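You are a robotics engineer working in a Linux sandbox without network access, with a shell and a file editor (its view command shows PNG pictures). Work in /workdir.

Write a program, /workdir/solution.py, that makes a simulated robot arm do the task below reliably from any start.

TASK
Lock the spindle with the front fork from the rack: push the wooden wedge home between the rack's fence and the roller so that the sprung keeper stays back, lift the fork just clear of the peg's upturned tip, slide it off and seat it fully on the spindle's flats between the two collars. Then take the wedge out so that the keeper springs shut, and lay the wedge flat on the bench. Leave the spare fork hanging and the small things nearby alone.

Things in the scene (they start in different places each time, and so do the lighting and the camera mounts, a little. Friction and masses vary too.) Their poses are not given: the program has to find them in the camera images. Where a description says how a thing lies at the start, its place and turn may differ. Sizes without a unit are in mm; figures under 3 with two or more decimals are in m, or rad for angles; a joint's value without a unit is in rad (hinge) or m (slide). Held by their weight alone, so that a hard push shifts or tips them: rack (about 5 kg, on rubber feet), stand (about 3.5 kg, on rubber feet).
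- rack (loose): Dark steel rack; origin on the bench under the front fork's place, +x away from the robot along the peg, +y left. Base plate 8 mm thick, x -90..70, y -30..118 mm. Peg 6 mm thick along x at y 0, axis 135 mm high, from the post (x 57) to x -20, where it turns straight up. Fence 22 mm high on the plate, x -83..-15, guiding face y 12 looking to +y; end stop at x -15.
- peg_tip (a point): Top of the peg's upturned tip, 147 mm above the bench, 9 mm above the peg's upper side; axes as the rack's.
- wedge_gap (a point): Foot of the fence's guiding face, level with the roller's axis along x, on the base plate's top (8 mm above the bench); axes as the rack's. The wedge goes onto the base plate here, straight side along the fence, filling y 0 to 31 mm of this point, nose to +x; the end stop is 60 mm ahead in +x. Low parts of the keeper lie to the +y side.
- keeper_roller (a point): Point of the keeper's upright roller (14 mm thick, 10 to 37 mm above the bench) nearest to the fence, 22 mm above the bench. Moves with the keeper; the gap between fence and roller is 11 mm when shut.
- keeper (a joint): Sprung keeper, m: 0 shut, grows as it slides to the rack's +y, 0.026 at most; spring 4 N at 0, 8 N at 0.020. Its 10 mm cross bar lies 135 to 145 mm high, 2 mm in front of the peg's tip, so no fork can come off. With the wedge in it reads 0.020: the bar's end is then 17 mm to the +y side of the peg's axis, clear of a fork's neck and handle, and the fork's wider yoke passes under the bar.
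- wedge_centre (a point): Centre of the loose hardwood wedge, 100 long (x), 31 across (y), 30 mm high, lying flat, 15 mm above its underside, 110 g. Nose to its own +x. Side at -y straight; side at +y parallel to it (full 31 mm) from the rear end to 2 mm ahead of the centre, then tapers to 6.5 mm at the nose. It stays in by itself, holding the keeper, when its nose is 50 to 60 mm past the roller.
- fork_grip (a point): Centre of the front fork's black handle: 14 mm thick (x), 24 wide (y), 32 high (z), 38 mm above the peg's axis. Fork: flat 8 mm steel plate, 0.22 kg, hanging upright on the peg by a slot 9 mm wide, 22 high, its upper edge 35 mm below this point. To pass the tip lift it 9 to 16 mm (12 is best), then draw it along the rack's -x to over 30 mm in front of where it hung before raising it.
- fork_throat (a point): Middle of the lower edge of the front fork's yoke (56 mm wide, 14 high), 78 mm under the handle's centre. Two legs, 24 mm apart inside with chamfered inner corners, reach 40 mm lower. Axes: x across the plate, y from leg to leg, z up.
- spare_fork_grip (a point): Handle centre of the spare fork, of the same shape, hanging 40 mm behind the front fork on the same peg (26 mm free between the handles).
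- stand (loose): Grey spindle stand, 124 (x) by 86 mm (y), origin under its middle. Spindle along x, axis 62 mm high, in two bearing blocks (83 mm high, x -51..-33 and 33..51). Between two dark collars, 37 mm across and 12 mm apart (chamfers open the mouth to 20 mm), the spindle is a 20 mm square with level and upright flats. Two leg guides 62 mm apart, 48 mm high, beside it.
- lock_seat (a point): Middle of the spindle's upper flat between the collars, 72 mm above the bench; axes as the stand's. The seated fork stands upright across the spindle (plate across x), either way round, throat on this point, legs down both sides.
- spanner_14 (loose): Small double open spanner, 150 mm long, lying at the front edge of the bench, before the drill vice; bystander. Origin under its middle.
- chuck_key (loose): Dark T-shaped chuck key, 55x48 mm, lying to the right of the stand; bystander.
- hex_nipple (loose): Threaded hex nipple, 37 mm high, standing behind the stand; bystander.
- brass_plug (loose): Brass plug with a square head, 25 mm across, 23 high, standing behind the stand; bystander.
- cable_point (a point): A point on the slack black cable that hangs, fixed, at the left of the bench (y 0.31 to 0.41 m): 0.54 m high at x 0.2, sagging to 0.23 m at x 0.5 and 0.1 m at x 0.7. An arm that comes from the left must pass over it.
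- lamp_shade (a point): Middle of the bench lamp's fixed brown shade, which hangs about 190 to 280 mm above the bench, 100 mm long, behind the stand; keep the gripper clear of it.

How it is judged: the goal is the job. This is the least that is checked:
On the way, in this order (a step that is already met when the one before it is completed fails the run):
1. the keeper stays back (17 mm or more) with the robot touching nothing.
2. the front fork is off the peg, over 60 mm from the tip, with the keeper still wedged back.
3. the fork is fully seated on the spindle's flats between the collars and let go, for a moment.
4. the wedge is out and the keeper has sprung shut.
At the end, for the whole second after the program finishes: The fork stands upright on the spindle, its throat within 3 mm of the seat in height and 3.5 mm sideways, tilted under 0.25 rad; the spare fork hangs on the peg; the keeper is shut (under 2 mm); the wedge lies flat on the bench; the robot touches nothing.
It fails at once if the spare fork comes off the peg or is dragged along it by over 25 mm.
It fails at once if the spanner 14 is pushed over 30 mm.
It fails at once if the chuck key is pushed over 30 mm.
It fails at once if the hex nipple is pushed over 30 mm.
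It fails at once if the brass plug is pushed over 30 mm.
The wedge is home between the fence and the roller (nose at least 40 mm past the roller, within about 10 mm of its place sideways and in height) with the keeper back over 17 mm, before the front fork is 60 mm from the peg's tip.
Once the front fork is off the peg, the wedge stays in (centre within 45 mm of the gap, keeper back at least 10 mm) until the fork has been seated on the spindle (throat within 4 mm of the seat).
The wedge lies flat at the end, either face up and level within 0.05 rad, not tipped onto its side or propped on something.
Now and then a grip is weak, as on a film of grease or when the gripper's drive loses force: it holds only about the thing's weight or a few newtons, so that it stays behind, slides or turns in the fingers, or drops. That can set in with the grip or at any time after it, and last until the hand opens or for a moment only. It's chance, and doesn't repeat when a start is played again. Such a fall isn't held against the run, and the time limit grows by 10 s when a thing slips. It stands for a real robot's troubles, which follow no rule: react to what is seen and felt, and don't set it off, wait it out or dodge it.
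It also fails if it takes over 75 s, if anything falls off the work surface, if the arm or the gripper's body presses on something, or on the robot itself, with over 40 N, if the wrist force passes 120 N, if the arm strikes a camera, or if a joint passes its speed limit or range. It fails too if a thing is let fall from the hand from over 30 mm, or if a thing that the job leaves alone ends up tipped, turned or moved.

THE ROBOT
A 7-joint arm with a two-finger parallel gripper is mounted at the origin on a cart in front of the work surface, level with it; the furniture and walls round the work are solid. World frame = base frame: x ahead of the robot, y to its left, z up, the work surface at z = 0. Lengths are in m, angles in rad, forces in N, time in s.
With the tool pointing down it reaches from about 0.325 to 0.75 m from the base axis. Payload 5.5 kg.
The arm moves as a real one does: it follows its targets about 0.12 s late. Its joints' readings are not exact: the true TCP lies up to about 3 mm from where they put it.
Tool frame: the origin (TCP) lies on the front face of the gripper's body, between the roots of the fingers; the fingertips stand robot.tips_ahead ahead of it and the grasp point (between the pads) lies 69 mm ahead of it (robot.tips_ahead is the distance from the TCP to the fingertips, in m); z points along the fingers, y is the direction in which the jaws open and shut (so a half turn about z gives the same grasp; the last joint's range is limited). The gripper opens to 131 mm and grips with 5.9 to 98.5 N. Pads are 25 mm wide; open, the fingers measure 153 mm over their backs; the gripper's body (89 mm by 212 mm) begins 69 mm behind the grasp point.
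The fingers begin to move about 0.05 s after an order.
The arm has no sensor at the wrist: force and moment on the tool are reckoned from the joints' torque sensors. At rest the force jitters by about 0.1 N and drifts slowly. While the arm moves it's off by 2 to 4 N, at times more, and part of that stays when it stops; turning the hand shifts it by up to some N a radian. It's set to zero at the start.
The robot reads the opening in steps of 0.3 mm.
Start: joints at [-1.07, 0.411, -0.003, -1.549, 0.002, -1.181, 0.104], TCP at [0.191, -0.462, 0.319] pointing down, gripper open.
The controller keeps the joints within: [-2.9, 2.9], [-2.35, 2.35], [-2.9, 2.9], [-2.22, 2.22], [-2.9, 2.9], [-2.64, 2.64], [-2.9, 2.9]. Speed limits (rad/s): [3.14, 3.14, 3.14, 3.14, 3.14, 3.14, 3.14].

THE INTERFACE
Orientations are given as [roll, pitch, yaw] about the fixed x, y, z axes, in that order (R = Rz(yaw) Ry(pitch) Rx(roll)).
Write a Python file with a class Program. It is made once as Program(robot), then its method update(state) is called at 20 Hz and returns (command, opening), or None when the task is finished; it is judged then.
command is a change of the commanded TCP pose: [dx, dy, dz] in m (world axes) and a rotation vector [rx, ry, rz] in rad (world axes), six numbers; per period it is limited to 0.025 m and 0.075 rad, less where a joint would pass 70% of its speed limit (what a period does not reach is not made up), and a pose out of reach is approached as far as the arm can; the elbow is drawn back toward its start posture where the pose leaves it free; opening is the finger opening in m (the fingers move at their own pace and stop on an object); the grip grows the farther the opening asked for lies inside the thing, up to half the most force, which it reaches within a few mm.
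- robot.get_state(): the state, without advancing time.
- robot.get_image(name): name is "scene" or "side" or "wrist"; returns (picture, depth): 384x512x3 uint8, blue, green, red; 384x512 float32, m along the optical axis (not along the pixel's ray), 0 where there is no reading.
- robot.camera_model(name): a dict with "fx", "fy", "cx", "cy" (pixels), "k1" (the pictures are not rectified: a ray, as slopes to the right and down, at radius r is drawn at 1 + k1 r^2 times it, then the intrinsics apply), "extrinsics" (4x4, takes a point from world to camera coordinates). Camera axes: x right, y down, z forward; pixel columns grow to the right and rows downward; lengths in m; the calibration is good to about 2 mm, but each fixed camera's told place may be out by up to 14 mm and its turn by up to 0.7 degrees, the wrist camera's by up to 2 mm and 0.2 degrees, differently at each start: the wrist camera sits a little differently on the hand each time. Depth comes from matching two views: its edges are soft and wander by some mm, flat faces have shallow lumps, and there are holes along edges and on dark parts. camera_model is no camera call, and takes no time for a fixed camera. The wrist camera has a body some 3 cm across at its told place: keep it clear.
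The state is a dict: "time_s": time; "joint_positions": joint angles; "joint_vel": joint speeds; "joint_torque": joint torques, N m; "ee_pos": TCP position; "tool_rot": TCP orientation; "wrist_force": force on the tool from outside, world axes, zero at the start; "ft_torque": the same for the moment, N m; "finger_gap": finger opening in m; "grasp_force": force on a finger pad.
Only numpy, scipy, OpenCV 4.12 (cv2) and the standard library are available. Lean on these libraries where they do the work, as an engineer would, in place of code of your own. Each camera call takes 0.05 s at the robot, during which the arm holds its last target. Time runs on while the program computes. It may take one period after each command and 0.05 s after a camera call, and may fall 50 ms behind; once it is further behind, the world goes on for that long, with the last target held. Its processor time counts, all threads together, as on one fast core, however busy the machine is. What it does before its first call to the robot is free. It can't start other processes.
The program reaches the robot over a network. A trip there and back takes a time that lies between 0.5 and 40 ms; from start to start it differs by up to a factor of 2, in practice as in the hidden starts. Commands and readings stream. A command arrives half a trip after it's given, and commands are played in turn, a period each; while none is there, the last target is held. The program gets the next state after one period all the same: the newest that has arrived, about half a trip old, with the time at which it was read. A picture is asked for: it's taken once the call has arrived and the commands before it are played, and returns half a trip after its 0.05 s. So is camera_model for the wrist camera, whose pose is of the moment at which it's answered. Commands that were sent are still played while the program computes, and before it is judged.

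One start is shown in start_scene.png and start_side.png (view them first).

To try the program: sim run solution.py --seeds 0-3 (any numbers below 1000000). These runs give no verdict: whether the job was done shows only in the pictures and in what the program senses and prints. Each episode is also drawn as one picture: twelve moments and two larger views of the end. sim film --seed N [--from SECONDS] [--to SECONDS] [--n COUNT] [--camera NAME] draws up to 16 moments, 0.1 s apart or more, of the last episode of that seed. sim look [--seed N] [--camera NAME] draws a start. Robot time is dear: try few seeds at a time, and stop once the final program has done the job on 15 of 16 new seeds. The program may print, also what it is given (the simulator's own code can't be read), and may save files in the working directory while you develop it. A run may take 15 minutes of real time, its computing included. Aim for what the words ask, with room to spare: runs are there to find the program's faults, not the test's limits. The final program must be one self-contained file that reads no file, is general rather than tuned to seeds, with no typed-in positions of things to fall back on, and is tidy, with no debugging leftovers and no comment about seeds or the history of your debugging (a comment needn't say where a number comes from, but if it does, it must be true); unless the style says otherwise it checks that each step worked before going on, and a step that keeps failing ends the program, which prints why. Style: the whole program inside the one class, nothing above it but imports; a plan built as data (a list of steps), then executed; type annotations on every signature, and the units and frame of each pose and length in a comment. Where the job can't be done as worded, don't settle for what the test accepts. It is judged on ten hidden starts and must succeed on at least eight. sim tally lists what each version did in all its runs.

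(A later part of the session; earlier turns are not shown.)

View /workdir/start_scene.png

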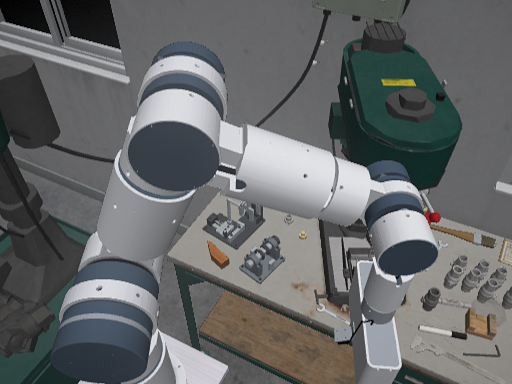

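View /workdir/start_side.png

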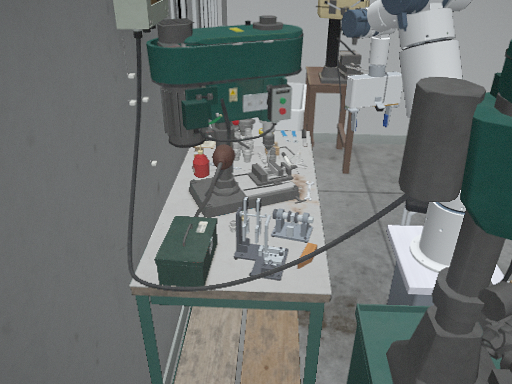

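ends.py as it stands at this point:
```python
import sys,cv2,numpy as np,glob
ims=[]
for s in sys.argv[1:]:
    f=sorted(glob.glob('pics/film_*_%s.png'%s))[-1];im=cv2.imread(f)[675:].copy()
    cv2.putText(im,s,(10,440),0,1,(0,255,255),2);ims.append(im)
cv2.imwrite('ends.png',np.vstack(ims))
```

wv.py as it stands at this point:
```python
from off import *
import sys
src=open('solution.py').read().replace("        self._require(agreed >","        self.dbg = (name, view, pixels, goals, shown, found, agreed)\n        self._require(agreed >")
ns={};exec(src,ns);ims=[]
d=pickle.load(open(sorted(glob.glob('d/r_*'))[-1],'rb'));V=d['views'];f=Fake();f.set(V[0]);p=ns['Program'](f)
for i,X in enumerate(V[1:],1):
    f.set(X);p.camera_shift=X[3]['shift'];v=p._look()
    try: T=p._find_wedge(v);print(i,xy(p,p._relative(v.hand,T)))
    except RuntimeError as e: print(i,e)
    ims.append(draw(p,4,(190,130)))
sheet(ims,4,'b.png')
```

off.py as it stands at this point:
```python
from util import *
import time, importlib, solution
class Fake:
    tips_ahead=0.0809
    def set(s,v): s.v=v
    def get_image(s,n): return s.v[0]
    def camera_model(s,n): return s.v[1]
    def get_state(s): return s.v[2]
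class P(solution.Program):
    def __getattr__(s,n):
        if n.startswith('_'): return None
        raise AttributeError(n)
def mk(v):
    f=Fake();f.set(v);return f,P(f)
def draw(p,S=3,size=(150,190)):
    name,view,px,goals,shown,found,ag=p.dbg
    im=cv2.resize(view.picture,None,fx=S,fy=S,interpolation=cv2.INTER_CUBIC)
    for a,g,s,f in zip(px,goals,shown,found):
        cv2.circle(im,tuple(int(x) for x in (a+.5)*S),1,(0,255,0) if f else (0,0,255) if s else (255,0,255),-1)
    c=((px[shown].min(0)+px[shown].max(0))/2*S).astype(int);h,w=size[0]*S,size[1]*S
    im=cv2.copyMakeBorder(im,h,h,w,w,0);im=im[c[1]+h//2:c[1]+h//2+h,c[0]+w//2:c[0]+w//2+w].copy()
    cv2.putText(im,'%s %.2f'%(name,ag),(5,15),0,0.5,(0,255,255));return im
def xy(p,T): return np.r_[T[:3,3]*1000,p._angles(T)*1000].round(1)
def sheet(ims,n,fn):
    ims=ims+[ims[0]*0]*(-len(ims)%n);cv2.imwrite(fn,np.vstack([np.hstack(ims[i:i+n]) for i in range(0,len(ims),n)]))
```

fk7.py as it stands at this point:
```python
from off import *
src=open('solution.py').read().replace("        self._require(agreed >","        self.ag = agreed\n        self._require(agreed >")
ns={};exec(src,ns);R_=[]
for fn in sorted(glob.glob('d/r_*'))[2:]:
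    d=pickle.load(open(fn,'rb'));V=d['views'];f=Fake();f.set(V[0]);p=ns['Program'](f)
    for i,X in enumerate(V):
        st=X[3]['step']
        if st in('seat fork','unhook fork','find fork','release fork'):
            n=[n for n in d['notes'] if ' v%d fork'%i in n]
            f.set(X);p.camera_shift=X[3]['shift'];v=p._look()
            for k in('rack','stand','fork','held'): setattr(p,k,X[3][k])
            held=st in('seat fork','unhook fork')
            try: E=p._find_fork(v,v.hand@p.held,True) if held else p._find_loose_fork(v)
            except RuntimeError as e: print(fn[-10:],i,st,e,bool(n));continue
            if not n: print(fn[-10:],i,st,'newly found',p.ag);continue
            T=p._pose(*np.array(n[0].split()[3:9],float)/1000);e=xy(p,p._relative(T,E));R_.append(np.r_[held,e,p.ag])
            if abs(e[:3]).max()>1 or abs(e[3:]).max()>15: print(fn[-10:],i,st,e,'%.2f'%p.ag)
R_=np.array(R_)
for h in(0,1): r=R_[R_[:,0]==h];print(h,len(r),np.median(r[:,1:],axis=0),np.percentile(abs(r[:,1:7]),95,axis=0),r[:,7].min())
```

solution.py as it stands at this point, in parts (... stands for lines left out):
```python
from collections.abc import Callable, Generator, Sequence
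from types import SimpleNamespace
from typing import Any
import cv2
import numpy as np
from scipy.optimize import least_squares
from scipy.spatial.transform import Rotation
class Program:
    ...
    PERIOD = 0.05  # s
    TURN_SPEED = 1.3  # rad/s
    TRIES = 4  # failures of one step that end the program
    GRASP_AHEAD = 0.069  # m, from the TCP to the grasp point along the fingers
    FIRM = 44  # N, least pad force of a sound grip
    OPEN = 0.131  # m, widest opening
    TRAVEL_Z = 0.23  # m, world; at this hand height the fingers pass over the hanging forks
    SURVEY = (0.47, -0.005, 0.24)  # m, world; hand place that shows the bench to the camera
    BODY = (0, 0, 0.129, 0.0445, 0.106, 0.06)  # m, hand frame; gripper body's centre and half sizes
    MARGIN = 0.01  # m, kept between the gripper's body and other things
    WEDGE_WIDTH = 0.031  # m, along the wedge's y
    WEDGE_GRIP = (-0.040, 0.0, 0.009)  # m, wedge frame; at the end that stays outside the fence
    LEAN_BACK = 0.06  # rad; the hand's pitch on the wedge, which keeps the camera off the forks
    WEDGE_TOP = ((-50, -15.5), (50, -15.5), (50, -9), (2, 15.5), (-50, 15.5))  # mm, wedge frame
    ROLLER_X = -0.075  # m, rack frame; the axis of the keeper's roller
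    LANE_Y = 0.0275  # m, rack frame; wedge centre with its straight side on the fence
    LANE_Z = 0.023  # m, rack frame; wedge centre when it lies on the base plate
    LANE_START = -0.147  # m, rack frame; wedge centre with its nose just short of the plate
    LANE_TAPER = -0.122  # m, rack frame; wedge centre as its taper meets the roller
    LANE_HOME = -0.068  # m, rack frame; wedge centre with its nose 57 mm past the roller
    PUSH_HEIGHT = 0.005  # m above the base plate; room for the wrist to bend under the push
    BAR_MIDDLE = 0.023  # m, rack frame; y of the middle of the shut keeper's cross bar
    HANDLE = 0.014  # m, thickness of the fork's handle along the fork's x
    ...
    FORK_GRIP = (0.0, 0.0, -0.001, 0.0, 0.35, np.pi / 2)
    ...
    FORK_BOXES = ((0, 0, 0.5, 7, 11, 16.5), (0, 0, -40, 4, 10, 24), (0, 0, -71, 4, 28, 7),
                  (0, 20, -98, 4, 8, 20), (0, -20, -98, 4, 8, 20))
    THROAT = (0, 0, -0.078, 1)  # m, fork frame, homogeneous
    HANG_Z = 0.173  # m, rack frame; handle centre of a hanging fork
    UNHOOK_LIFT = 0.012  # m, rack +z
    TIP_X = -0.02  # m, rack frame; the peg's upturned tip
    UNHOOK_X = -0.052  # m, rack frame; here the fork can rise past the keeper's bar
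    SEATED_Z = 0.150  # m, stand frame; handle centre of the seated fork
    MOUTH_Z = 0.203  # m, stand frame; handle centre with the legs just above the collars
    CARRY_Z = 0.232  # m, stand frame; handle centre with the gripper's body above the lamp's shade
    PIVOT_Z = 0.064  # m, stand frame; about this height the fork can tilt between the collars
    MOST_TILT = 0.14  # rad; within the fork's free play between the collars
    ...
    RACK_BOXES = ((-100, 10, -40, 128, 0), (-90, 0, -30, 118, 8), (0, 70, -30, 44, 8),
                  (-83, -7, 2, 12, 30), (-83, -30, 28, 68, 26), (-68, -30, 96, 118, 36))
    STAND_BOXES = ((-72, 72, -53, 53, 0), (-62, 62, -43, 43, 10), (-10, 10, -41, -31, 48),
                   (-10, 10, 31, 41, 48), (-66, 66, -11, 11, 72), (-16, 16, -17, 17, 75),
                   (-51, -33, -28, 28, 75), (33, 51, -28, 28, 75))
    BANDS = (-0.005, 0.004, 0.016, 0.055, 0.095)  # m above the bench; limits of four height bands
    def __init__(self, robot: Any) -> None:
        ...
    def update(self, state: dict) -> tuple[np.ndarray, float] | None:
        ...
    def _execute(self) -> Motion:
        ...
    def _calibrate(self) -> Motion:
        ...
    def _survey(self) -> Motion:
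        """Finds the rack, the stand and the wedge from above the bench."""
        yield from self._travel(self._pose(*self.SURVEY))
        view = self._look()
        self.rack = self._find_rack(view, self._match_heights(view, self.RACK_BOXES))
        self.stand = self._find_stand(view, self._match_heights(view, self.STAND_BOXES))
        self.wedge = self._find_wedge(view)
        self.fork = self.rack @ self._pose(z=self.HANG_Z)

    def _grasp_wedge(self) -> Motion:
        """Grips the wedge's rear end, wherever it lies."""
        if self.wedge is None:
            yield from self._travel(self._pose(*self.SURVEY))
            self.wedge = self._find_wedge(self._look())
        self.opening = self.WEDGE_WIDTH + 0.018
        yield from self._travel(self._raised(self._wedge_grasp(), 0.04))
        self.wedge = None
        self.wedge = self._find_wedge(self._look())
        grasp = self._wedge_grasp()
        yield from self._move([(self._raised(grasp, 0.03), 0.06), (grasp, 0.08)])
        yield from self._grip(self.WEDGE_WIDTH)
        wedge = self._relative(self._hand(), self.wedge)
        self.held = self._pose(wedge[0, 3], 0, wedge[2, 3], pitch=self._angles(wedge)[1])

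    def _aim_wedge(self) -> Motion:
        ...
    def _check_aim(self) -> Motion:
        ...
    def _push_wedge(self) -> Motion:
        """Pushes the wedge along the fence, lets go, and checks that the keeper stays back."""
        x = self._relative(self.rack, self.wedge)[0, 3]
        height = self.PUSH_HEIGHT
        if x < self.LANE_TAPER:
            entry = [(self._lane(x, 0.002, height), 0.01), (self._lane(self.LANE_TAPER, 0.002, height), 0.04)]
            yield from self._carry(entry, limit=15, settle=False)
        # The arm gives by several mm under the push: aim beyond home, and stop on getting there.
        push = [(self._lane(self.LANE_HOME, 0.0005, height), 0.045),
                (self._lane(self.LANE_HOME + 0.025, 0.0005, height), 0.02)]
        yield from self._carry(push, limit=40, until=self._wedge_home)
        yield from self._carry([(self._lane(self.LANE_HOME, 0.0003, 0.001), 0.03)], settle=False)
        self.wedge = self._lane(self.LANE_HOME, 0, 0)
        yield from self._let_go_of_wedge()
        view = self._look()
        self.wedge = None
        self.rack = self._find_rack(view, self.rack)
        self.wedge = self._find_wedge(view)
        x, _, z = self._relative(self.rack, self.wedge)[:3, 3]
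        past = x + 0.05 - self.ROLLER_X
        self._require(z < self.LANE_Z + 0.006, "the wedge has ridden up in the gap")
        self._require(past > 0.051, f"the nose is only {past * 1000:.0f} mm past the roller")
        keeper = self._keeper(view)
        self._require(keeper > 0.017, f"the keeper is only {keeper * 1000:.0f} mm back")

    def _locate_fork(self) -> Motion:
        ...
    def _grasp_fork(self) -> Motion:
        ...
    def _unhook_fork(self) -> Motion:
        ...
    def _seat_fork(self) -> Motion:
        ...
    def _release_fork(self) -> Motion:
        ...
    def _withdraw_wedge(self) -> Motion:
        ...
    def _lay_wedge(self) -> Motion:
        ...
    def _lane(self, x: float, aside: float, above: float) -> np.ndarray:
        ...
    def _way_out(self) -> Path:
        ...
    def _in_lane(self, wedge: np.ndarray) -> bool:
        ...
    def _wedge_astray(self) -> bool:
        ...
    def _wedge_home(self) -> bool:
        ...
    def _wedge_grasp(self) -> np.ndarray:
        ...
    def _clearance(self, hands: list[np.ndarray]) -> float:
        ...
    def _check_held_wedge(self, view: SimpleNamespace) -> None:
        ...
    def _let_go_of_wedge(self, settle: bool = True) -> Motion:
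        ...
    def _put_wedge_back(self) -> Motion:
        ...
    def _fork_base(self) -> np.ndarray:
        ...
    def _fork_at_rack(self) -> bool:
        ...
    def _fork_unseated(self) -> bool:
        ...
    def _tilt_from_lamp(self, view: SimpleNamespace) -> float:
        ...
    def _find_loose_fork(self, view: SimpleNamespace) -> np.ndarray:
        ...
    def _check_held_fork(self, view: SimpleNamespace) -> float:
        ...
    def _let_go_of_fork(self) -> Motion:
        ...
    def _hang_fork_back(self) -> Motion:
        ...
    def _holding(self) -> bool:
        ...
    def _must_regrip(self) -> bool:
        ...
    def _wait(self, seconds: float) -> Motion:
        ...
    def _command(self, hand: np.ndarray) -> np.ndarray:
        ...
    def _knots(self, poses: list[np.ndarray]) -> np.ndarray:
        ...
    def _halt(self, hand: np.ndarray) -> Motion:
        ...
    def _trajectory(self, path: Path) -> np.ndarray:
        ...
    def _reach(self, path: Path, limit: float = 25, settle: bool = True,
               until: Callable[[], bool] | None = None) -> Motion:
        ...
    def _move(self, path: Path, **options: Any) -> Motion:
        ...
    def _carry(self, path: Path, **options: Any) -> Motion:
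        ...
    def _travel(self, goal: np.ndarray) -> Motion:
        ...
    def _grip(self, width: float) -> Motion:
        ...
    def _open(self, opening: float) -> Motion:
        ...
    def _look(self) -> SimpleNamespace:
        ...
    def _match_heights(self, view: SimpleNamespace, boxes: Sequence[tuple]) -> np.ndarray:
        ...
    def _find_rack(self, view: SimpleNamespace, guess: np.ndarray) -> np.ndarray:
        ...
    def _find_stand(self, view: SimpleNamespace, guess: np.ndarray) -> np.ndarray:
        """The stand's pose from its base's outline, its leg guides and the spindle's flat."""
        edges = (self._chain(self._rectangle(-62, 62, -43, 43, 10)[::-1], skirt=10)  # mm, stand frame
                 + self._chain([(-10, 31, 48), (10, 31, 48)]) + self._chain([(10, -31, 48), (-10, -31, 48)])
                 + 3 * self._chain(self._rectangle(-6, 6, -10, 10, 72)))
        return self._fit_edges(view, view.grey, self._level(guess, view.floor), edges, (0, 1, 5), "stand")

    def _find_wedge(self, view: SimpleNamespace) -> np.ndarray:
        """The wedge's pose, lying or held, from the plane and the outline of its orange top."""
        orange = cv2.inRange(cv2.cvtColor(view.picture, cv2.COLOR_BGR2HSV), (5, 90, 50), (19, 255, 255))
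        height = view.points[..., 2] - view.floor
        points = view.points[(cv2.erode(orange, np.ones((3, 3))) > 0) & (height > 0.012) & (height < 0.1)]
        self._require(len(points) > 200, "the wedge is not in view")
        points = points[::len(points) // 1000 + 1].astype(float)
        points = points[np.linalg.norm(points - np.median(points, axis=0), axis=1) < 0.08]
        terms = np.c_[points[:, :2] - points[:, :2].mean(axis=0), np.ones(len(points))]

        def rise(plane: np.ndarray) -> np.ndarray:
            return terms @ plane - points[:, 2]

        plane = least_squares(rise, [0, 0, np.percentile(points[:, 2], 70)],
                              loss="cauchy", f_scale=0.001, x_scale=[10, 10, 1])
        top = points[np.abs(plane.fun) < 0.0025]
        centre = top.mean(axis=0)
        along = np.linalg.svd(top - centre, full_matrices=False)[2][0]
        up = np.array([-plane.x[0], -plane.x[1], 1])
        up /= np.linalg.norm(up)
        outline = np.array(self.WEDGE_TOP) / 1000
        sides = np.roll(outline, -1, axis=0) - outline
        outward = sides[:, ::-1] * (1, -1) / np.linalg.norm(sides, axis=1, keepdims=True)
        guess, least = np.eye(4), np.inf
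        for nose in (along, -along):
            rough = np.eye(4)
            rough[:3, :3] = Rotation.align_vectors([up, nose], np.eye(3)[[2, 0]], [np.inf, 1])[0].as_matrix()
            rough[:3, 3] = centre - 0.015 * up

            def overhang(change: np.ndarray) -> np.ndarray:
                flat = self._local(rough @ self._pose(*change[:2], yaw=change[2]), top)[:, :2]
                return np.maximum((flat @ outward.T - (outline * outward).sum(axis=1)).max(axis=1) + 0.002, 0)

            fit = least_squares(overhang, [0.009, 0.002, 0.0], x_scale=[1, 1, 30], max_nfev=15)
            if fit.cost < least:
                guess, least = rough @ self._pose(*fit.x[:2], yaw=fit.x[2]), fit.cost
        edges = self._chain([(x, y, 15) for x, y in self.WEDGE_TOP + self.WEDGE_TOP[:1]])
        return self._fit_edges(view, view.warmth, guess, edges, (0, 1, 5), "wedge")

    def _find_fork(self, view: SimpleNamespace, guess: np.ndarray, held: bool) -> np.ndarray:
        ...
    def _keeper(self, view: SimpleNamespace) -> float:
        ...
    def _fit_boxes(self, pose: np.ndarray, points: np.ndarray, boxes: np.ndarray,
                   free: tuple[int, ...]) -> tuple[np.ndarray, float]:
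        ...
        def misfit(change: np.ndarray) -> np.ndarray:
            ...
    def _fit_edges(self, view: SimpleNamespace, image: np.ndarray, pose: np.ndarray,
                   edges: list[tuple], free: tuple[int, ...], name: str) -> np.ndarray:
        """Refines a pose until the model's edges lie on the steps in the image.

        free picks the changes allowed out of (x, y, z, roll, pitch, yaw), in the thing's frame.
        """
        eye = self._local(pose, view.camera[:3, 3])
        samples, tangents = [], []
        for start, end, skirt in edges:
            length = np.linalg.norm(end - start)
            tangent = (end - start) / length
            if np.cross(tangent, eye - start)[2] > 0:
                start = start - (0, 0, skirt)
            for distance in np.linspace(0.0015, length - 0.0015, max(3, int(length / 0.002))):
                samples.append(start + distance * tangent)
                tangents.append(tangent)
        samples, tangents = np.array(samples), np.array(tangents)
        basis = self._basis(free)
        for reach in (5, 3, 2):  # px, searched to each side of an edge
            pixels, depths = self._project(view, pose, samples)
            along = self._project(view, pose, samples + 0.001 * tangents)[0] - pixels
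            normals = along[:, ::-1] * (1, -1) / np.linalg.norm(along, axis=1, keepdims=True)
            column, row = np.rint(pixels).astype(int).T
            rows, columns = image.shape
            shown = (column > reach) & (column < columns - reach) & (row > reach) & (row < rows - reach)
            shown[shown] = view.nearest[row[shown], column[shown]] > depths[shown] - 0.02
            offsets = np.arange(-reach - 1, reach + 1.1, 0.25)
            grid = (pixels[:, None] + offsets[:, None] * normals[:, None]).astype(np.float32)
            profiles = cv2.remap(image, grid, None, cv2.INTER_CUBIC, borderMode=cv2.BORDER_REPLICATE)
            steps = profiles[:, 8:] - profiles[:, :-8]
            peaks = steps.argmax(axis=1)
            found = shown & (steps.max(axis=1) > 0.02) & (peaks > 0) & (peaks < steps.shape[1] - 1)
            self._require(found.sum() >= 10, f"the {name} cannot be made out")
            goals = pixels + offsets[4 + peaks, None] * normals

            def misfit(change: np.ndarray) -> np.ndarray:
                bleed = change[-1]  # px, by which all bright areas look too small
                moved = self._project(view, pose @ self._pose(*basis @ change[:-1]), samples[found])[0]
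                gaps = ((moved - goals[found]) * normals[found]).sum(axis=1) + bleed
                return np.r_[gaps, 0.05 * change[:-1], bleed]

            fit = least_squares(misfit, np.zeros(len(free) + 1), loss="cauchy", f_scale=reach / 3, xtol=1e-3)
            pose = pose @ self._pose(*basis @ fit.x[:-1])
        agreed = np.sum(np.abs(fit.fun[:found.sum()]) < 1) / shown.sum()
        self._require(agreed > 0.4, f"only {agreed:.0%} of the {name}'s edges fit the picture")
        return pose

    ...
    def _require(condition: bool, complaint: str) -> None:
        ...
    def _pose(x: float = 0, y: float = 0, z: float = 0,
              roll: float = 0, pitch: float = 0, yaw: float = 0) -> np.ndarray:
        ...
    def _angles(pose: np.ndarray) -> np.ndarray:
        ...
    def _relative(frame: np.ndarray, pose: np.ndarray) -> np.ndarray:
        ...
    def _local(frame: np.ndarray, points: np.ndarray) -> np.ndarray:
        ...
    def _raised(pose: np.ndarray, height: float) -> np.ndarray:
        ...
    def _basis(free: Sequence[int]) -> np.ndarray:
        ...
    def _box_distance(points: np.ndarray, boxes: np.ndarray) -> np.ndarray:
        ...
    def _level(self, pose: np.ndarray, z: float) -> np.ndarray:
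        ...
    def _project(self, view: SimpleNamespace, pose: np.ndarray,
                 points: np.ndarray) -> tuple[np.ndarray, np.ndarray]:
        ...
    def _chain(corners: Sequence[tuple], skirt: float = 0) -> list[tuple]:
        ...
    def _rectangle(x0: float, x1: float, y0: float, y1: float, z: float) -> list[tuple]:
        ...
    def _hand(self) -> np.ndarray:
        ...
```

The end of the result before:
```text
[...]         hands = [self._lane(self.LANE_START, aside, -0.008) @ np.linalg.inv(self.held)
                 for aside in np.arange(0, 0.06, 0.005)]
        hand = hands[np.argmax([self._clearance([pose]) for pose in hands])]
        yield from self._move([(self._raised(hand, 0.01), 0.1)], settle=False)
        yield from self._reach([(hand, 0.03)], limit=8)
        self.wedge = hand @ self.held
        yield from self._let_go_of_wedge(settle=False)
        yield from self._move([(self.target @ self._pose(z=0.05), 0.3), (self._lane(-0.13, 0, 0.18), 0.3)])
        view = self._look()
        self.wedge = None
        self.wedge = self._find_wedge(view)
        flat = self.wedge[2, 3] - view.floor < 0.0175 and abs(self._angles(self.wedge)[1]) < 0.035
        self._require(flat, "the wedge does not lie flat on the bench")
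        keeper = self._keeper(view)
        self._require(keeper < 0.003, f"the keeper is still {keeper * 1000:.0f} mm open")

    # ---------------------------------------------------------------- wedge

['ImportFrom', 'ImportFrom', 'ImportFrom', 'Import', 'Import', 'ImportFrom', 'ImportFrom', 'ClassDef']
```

```bash
cd /workdir && md5sum solution.py; sim run solution.py --seeds 500-503; python3 ends.py 500 501 502 503
```

View /workdir/ends.png

```text
5cd50805eb8a3ca2b81852b508c68d98  solution.py
seed 500: ran (42.36 s, 0.81 s of it while the program computed)
  peaks (forces smoothed over 0.04 s; joint_speed as a share of its limit): {'wrist_N': 17.4, 'joint_speed': 0.39}
  printed:
    Done after 41.1 s.
seed 501: ran (46.48 s, 0.79 s of it while the program computed)
  peaks (forces smoothed over 0.04 s; joint_speed as a share of its limit): {'wrist_N': 20.32, 'joint_speed': 0.37}
  printed:
    9.9 s: 'aim wedge' failed: the grip has gone weak
    Done after 45.2 s.
seed 502: ran (41.53 s, 0.79 s of it while the program computed)
  peaks (forces smoothed over 0.04 s; joint_speed as a share of its limit): {'wrist_N': 15.77, 'joint_speed': 0.5}
  printed:
    Done after 40.2 s.
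seed 503: ran (41.8 s, 0.81 s of it while the program computed)
  peaks (forces smoothed over 0.04 s; joint_speed as a share of its limit): {'wrist_N': 15.85, 'joint_speed': 0.41}
  printed:
    Done after 40.5 s.
seed 500 drawn, picture: /workdir/pics/film_83_500.png
seed 501 drawn, picture: /workdir/pics/film_83_501.png
seed 502 drawn, picture: /workdir/pics/film_83_502.png
seed 503 drawn, picture: /workdir/pics/film_83_503.png
4 run
```

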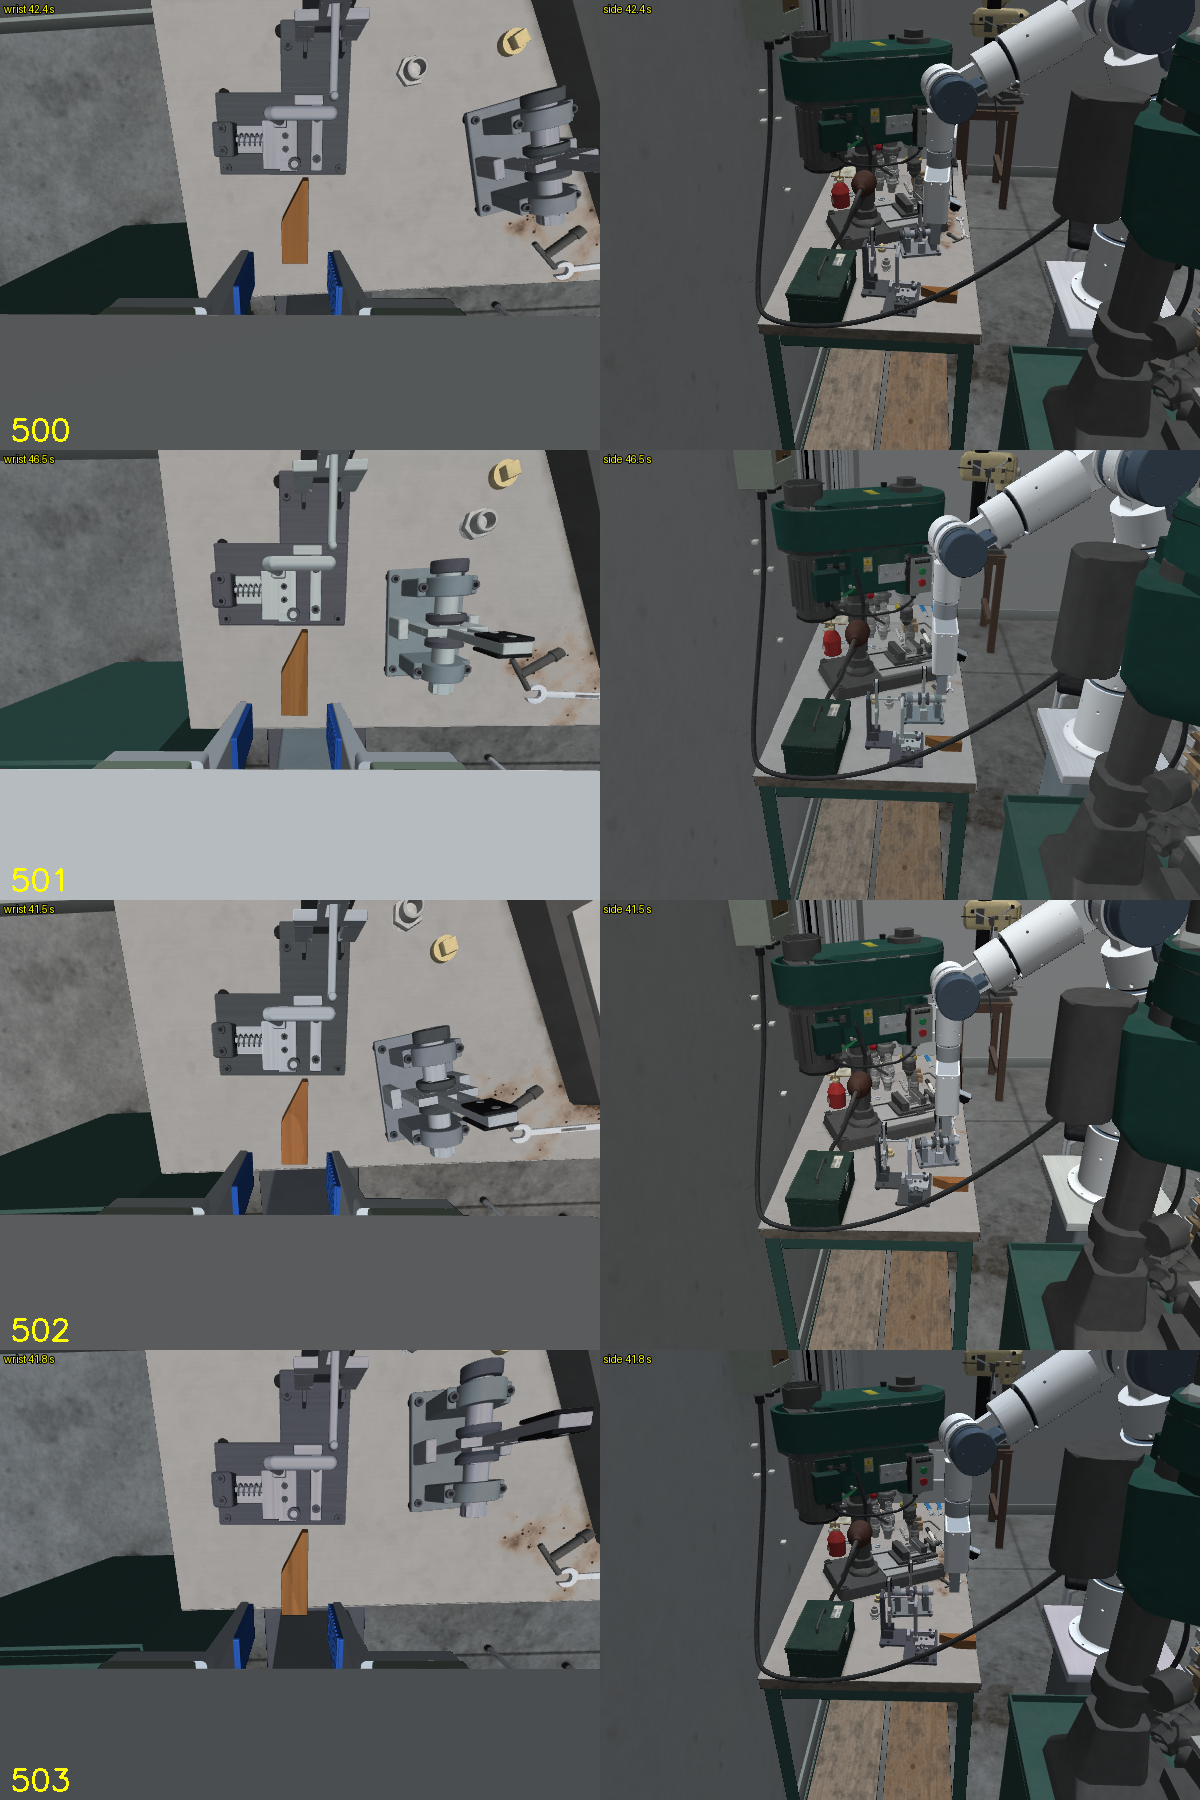

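```bash
cd /workdir && sim run solution.py --seeds 504-507; python3 ends.py 504 505 506 507
```

View /workdir/ends.png

```text
seed 504: ran (41.87 s, 0.88 s of it while the program computed)
  peaks (forces smoothed over 0.04 s; joint_speed as a share of its limit): {'wrist_N': 19.52, 'joint_speed': 0.38}
  printed:
    Done after 40.6 s.
seed 505: ran (46.06 s, 0.76 s of it while the program computed)
  peaks (forces smoothed over 0.04 s; joint_speed as a share of its limit): {'wrist_N': 25.44, 'joint_speed': 0.44}
  printed:
    9.1 s: 'aim wedge' failed: the grip has gone weak
    Done after 44.8 s.
seed 506: ran (44.62 s, 0.8 s of it while the program computed)
  peaks (forces smoothed over 0.04 s; joint_speed as a share of its limit): {'wrist_N': 20.77, 'joint_speed': 0.46}
  printed:
    Done after 43.3 s.
seed 507: ran (47.15 s, 1.62 s of it while the program computed)
  peaks (forces smoothed over 0.04 s; joint_speed as a share of its limit): {'wrist_N': 20.34, 'joint_speed': 0.38}
  printed:
    3.6 s: 'survey' failed: only 33% of the wedge's edges fit the picture
    4.7 s: 'survey' failed: only 38% of the wedge's edges fit the picture
    10.8 s: 'aim wedge' failed: the grip has gone weak
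    Done after 45.9 s.
seed 504 drawn, picture: /workdir/pics/film_87_504.png
seed 505 drawn, picture: /workdir/pics/film_87_505.png
seed 506 drawn, picture: /workdir/pics/film_87_506.png
seed 507 drawn, picture: /workdir/pics/film_87_507.png
4 run
```

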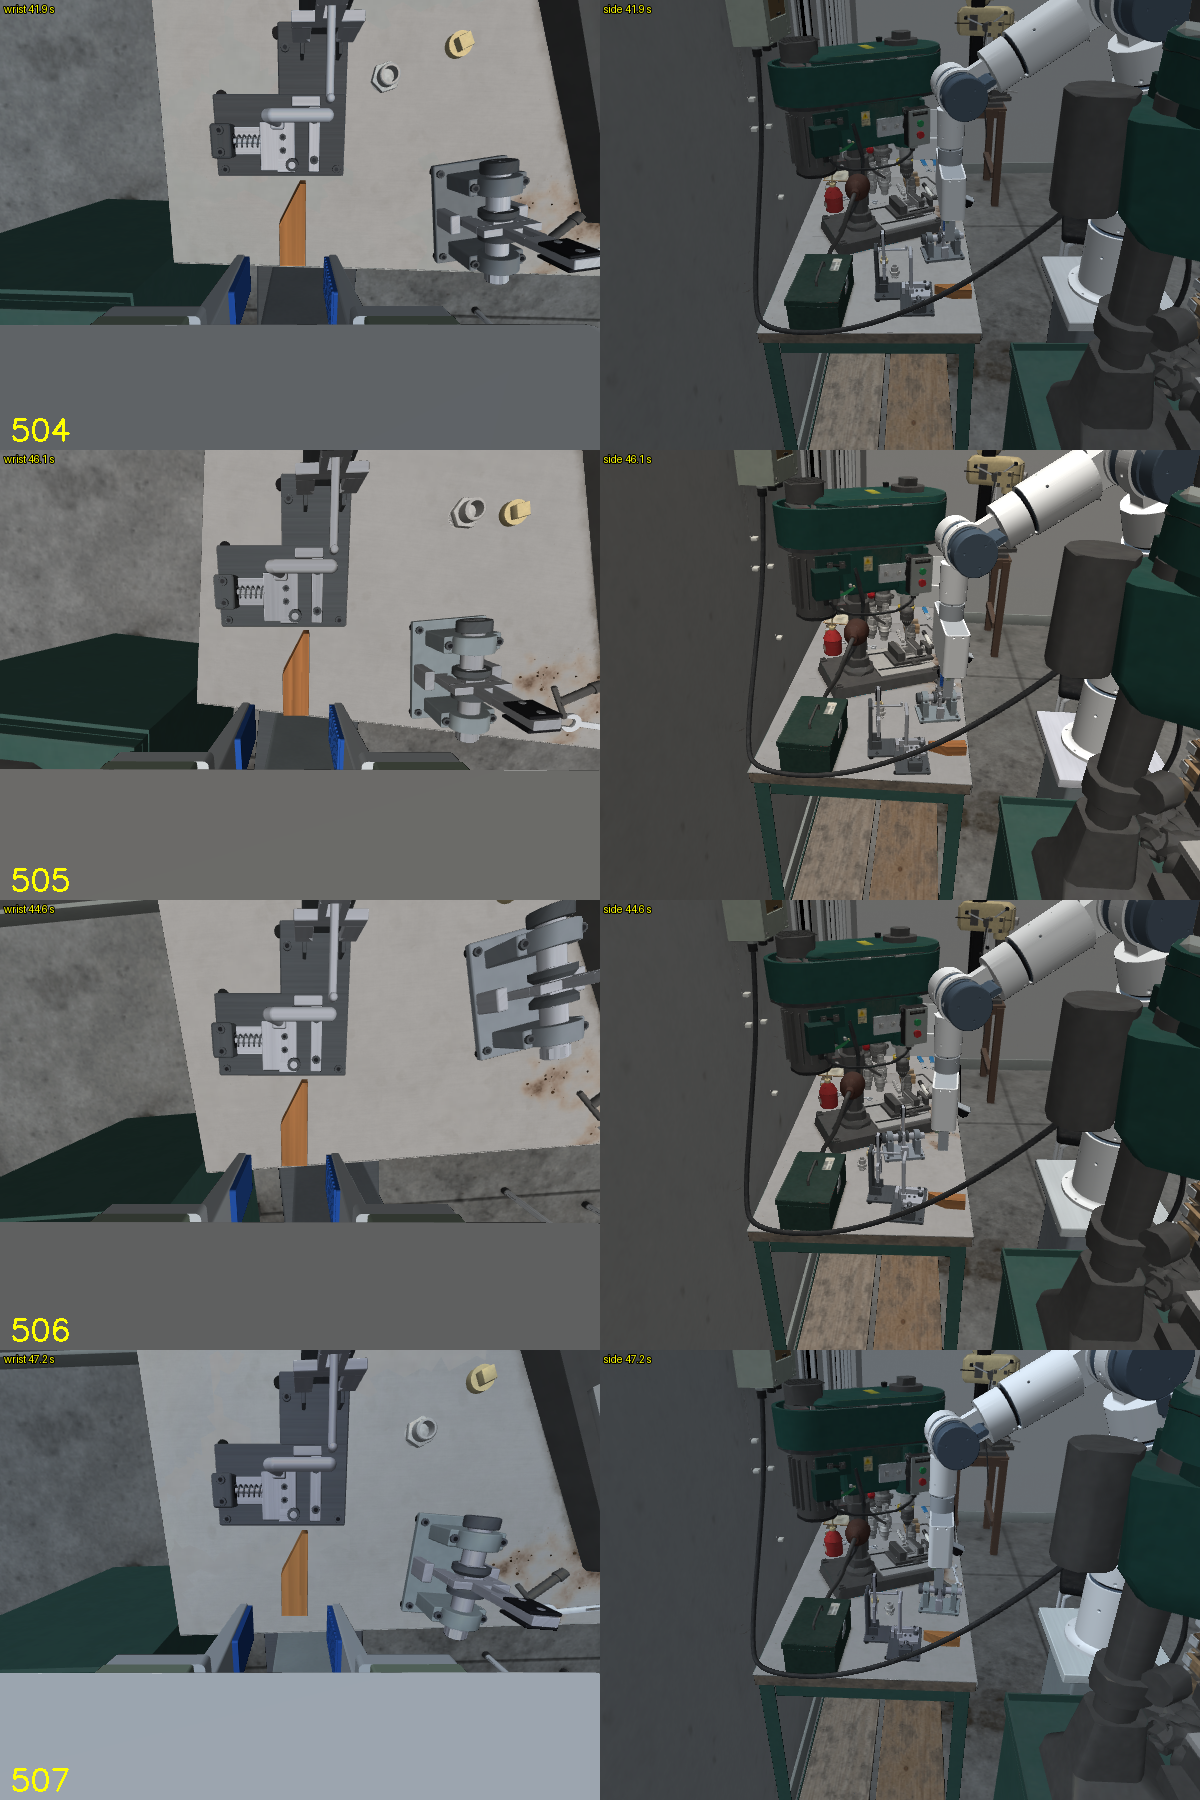

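```bash
cd /workdir && python3 mkdbg.py; cat >> dbg.py <<'EOF'

class Dbg(Program): pass
class Program(Dbg):
    def _execute(s):
        yield from s._calibrate()
        yield from s._travel(s._pose(*s.SURVEY))
        for i in range(5):
            s._look();yield from s._wait(0.05)
EOF
sim run dbg.py --seeds 507; python3 wv.py
```

View /workdir/b.png

```text
seed 507: ran (5.35 s)
  peaks (forces smoothed over 0.04 s; joint_speed as a share of its limit): {'wrist_N': 1.98, 'joint_speed': 0.21}
  printed:
    log 1799226330922
seed 507 drawn, picture: /workdir/pics/film_88_507.png
1 run
1 only 33% of the wedge's edges fit the picture
2 only 37% of the wedge's edges fit the picture
3 only 38% of the wedge's edges fit the picture
4 only 34% of the wedge's edges fit the picture
5 only 32% of the wedge's edges fit the picture
```

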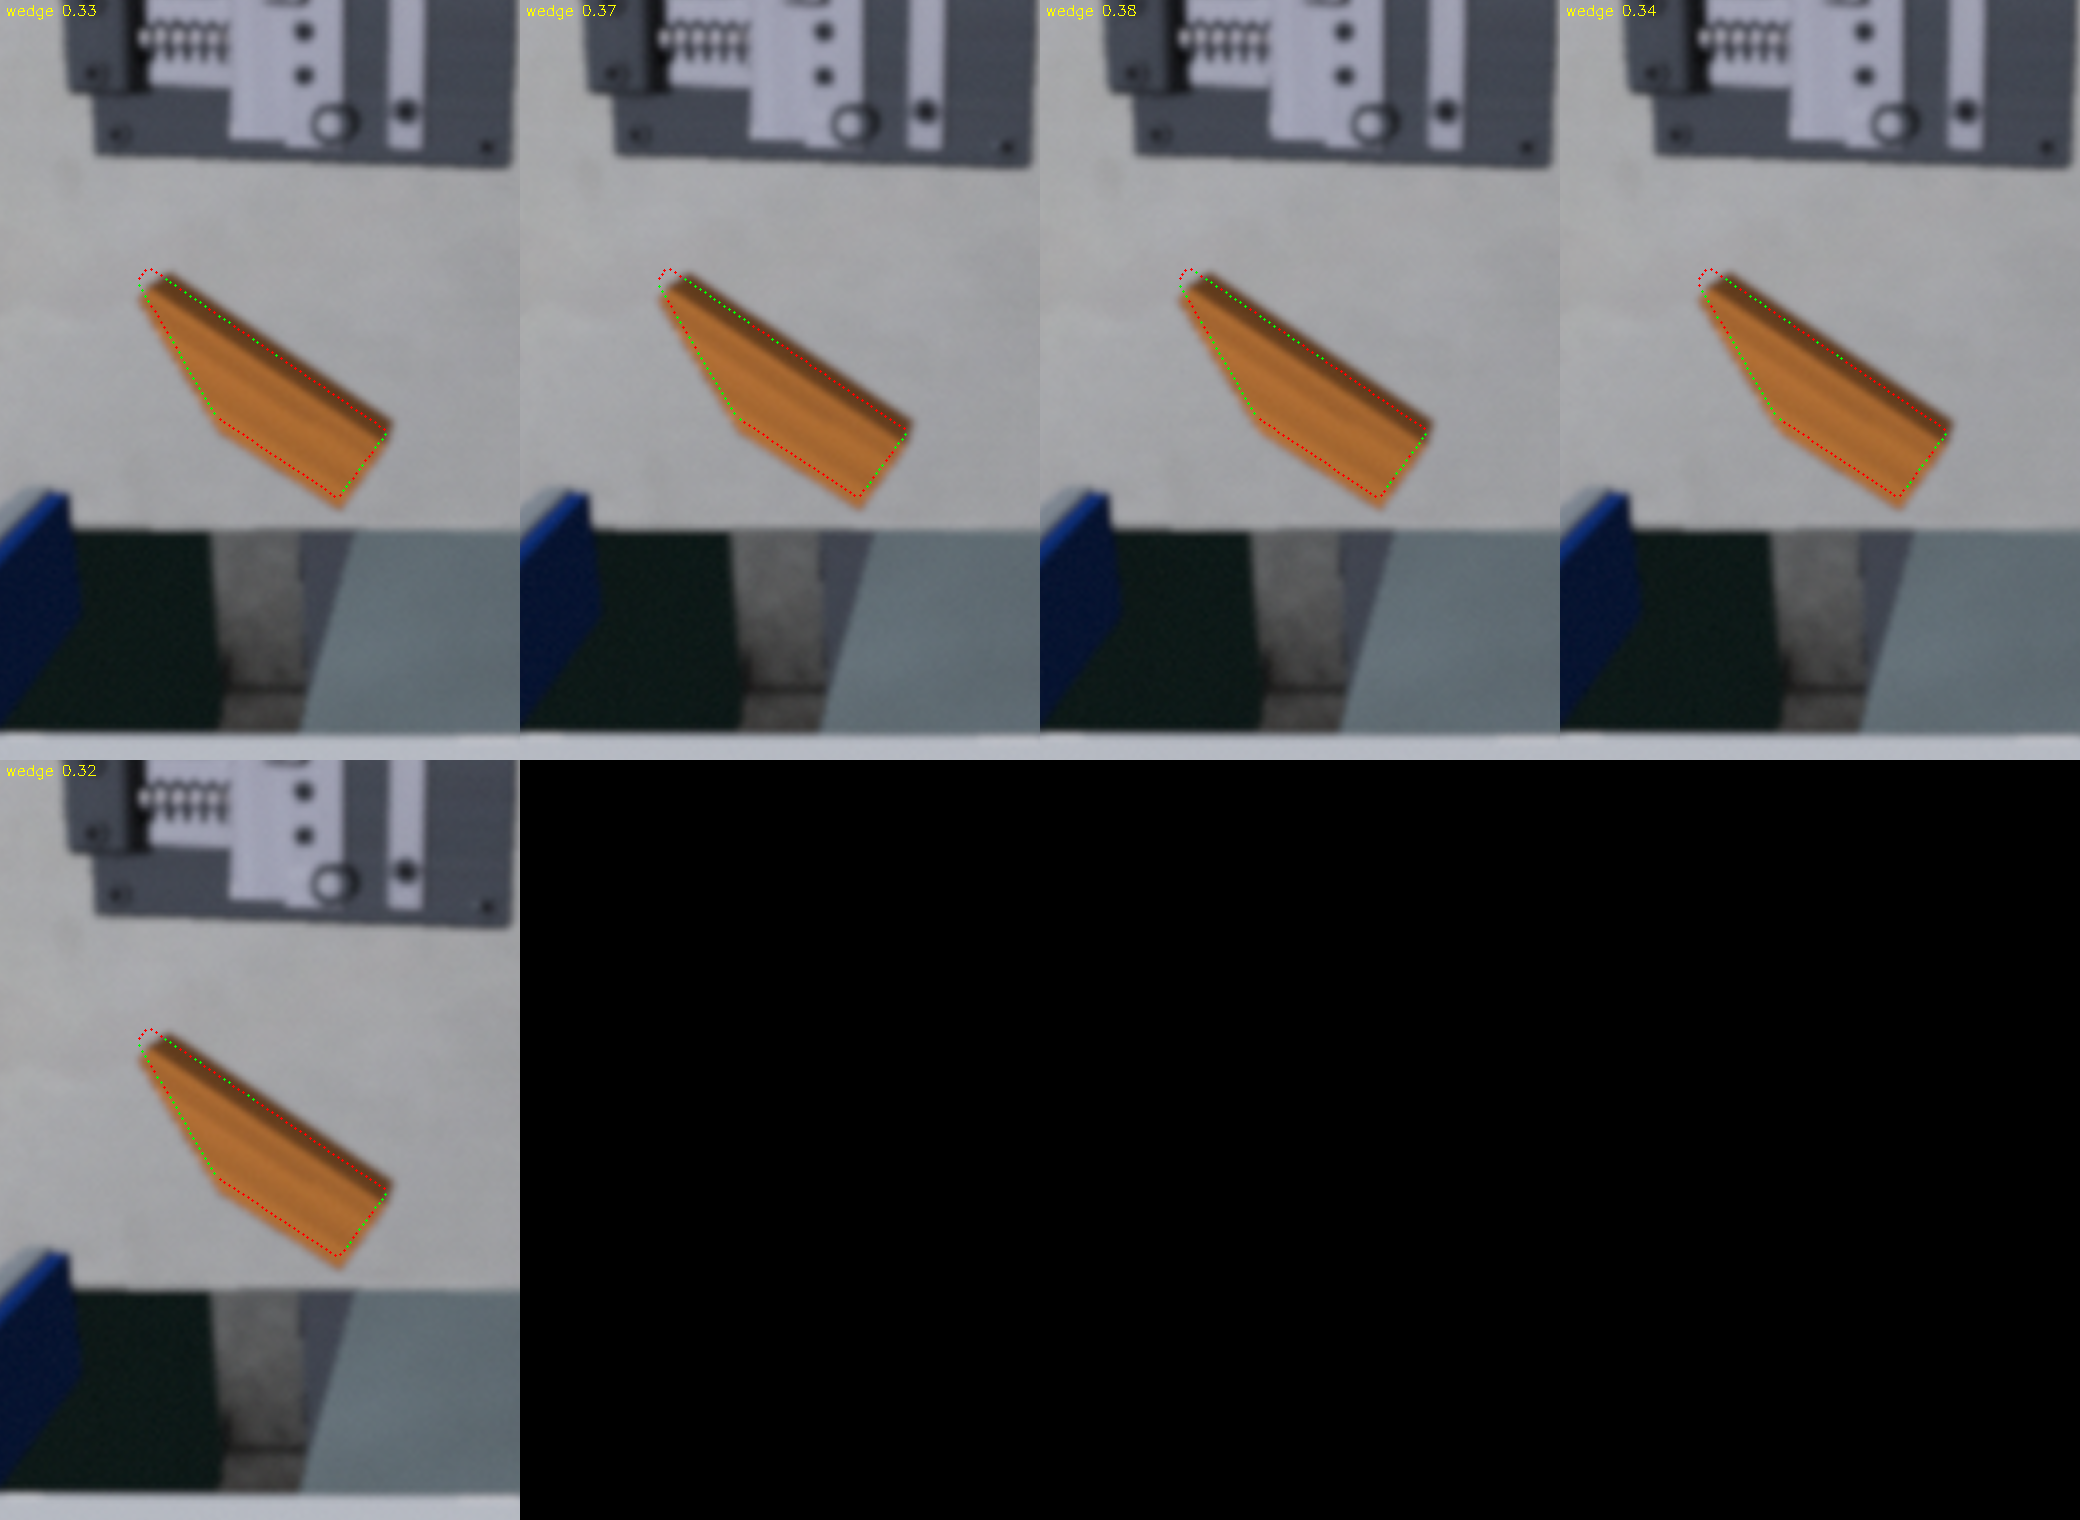

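```bash
cd /workdir && cp solution.py sol_v21.py && python3 - <<'EOF'
s=open('solution.py').read()
def rep(a,b,n=1):
    global s
    assert s.count(a)==n,(a,s.count(a))
    s=s.replace(a,b)
rep('''    def _find_wedge(self, view: SimpleNamespace) -> np.ndarray:
        """The wedge's pose, lying or held, from the plane and the outline of its orange top."""
''','''    def _spot_wedge(self, view: SimpleNamespace) -> np.ndarray:
        """The wedge's height and tilt, and its rough place, from the depth of its orange top."""
''')
rep('''        edges = self._chain([(x, y, 15) for x, y in self.WEDGE_TOP + self.WEDGE_TOP[:1]])
        return self._fit_edges(view, view.warmth, guess, edges, (0, 1, 5), "wedge")
''','''        return guess

    def _find_wedge(self, view: SimpleNamespace) -> np.ndarray:
        """The wedge's exact pose, lying or held, in a view from close above that hides its sides."""
        edges = self._chain([(x, y, 15) for x, y in self.WEDGE_TOP + self.WEDGE_TOP[:1]])  # mm, wedge frame
        return self._fit_edges(view, view.warmth, self._spot_wedge(view), edges, (0, 1, 5), "wedge")
''')
rep('''        self.wedge = self._find_wedge(view)
        self.fork = self.rack @''','''        self.wedge = self._spot_wedge(view)
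        self.fork = self.rack @''')
rep('''            self.wedge = self._find_wedge(self._look())
        self.opening''','''            self.wedge = self._spot_wedge(self._look())
        self.opening''')
rep('''        self.wedge = self._find_wedge(view)
        flat =''','''        self.wedge = self._spot_wedge(view)
        flat =''')
open('solution.py','w').write(s)
EOF
awk 'length>110{print FILENAME": "FNR": "length}' solution.py
cat > ws.py <<'EOF'
from off import *
src=open('solution.py').read().replace("        self._require(agreed >","        self.ag = agreed\n        self._require(agreed >")
ns={};exec(src,ns);E={};
def one(tag,X,shift):
    f=Fake();f.set(X);p=ns['Program'](f);p.camera_shift=shift;v=p._look()
    try: r=p._spot_wedge(v)
    except RuntimeError as e: print(tag,e);return
    try: T=p._find_wedge(v);e=xy(p,p._relative(T,r))
    except RuntimeError as err: print(tag,err,xy(p,r));return
    E.setdefault(tag[1],[]).append(np.r_[e[[0,1,5]],p.ag])
for fn in sorted(glob.glob('d/r_*'))[2:]:
    V=pickle.load(open(fn,'rb'))['views']
    for i,X in enumerate(V):
        st=X[3]['step']
        if i and ('wedge' in st or st in('survey','check aim','')): one((fn[-10:],st or 'survey',i),X,V[-1][3]['shift'])
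for fn in sorted(glob.glob('d/p2_*')): one((fn[-10:],'survey',0),pickle.load(open(fn,'rb'))['views'][0],np.zeros(3))
for fn in sorted(glob.glob('d/p3_*')): one((fn[-10:],'survey',0),pickle.load(open(fn,'rb'))['w0'],np.zeros(3))
for k,e in E.items(): e=np.array(e);print(k,len(e),'worst |dx dy dyaw|',abs(e[:,:3]).max(0),'least agreement %.2f'%e[:,3].min())
EOF
python3 ws.py
```

```text
('330922.pkl', 'survey', 1) only 33% of the wedge's edges fit the picture [440.5  73.7  16.7  25.7  -5.9 958.4]
('330922.pkl', 'survey', 2) only 37% of the wedge's edges fit the picture [440.8  73.6  16.7  26.3   0.1 940.3]
('330922.pkl', 'survey', 3) only 38% of the wedge's edges fit the picture [441.1  74.   16.7  46.6  -7.3 942. ]
('330922.pkl', 'survey', 4) only 34% of the wedge's edges fit the picture [441.2  74.   16.7  27.8  -6.1 940.1]
('330922.pkl', 'survey', 5) only 32% of the wedge's edges fit the picture [441.3  73.7  16.6  22.7  -7.4 942.1]
survey 43 worst |dx dy dyaw| [ 1.9  1.5 15.9] least agreement 1.00
grasp wedge 41 worst |dx dy dyaw| [ 0.8  0.3 10.8] least agreement 0.99
aim wedge 29 worst |dx dy dyaw| [ 0.8  0.4 10.2] least agreement 0.99
push wedge home 32 worst |dx dy dyaw| [ 0.6  0.4 13.4] least agreement 0.99
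grasp wedge again 32 worst |dx dy dyaw| [0.7 0.4 9.6] least agreement 0.98
withdraw wedge 27 worst |dx dy dyaw| [ 0.7  0.3 10.5] least agreement 0.99
lay wedge down 27 worst |dx dy dyaw| [ 1.   0.5 22.5] least agreement 1.00
check aim 2 worst |dx dy dyaw| [0.7 0.2 4.8] least agreement 1.00
```

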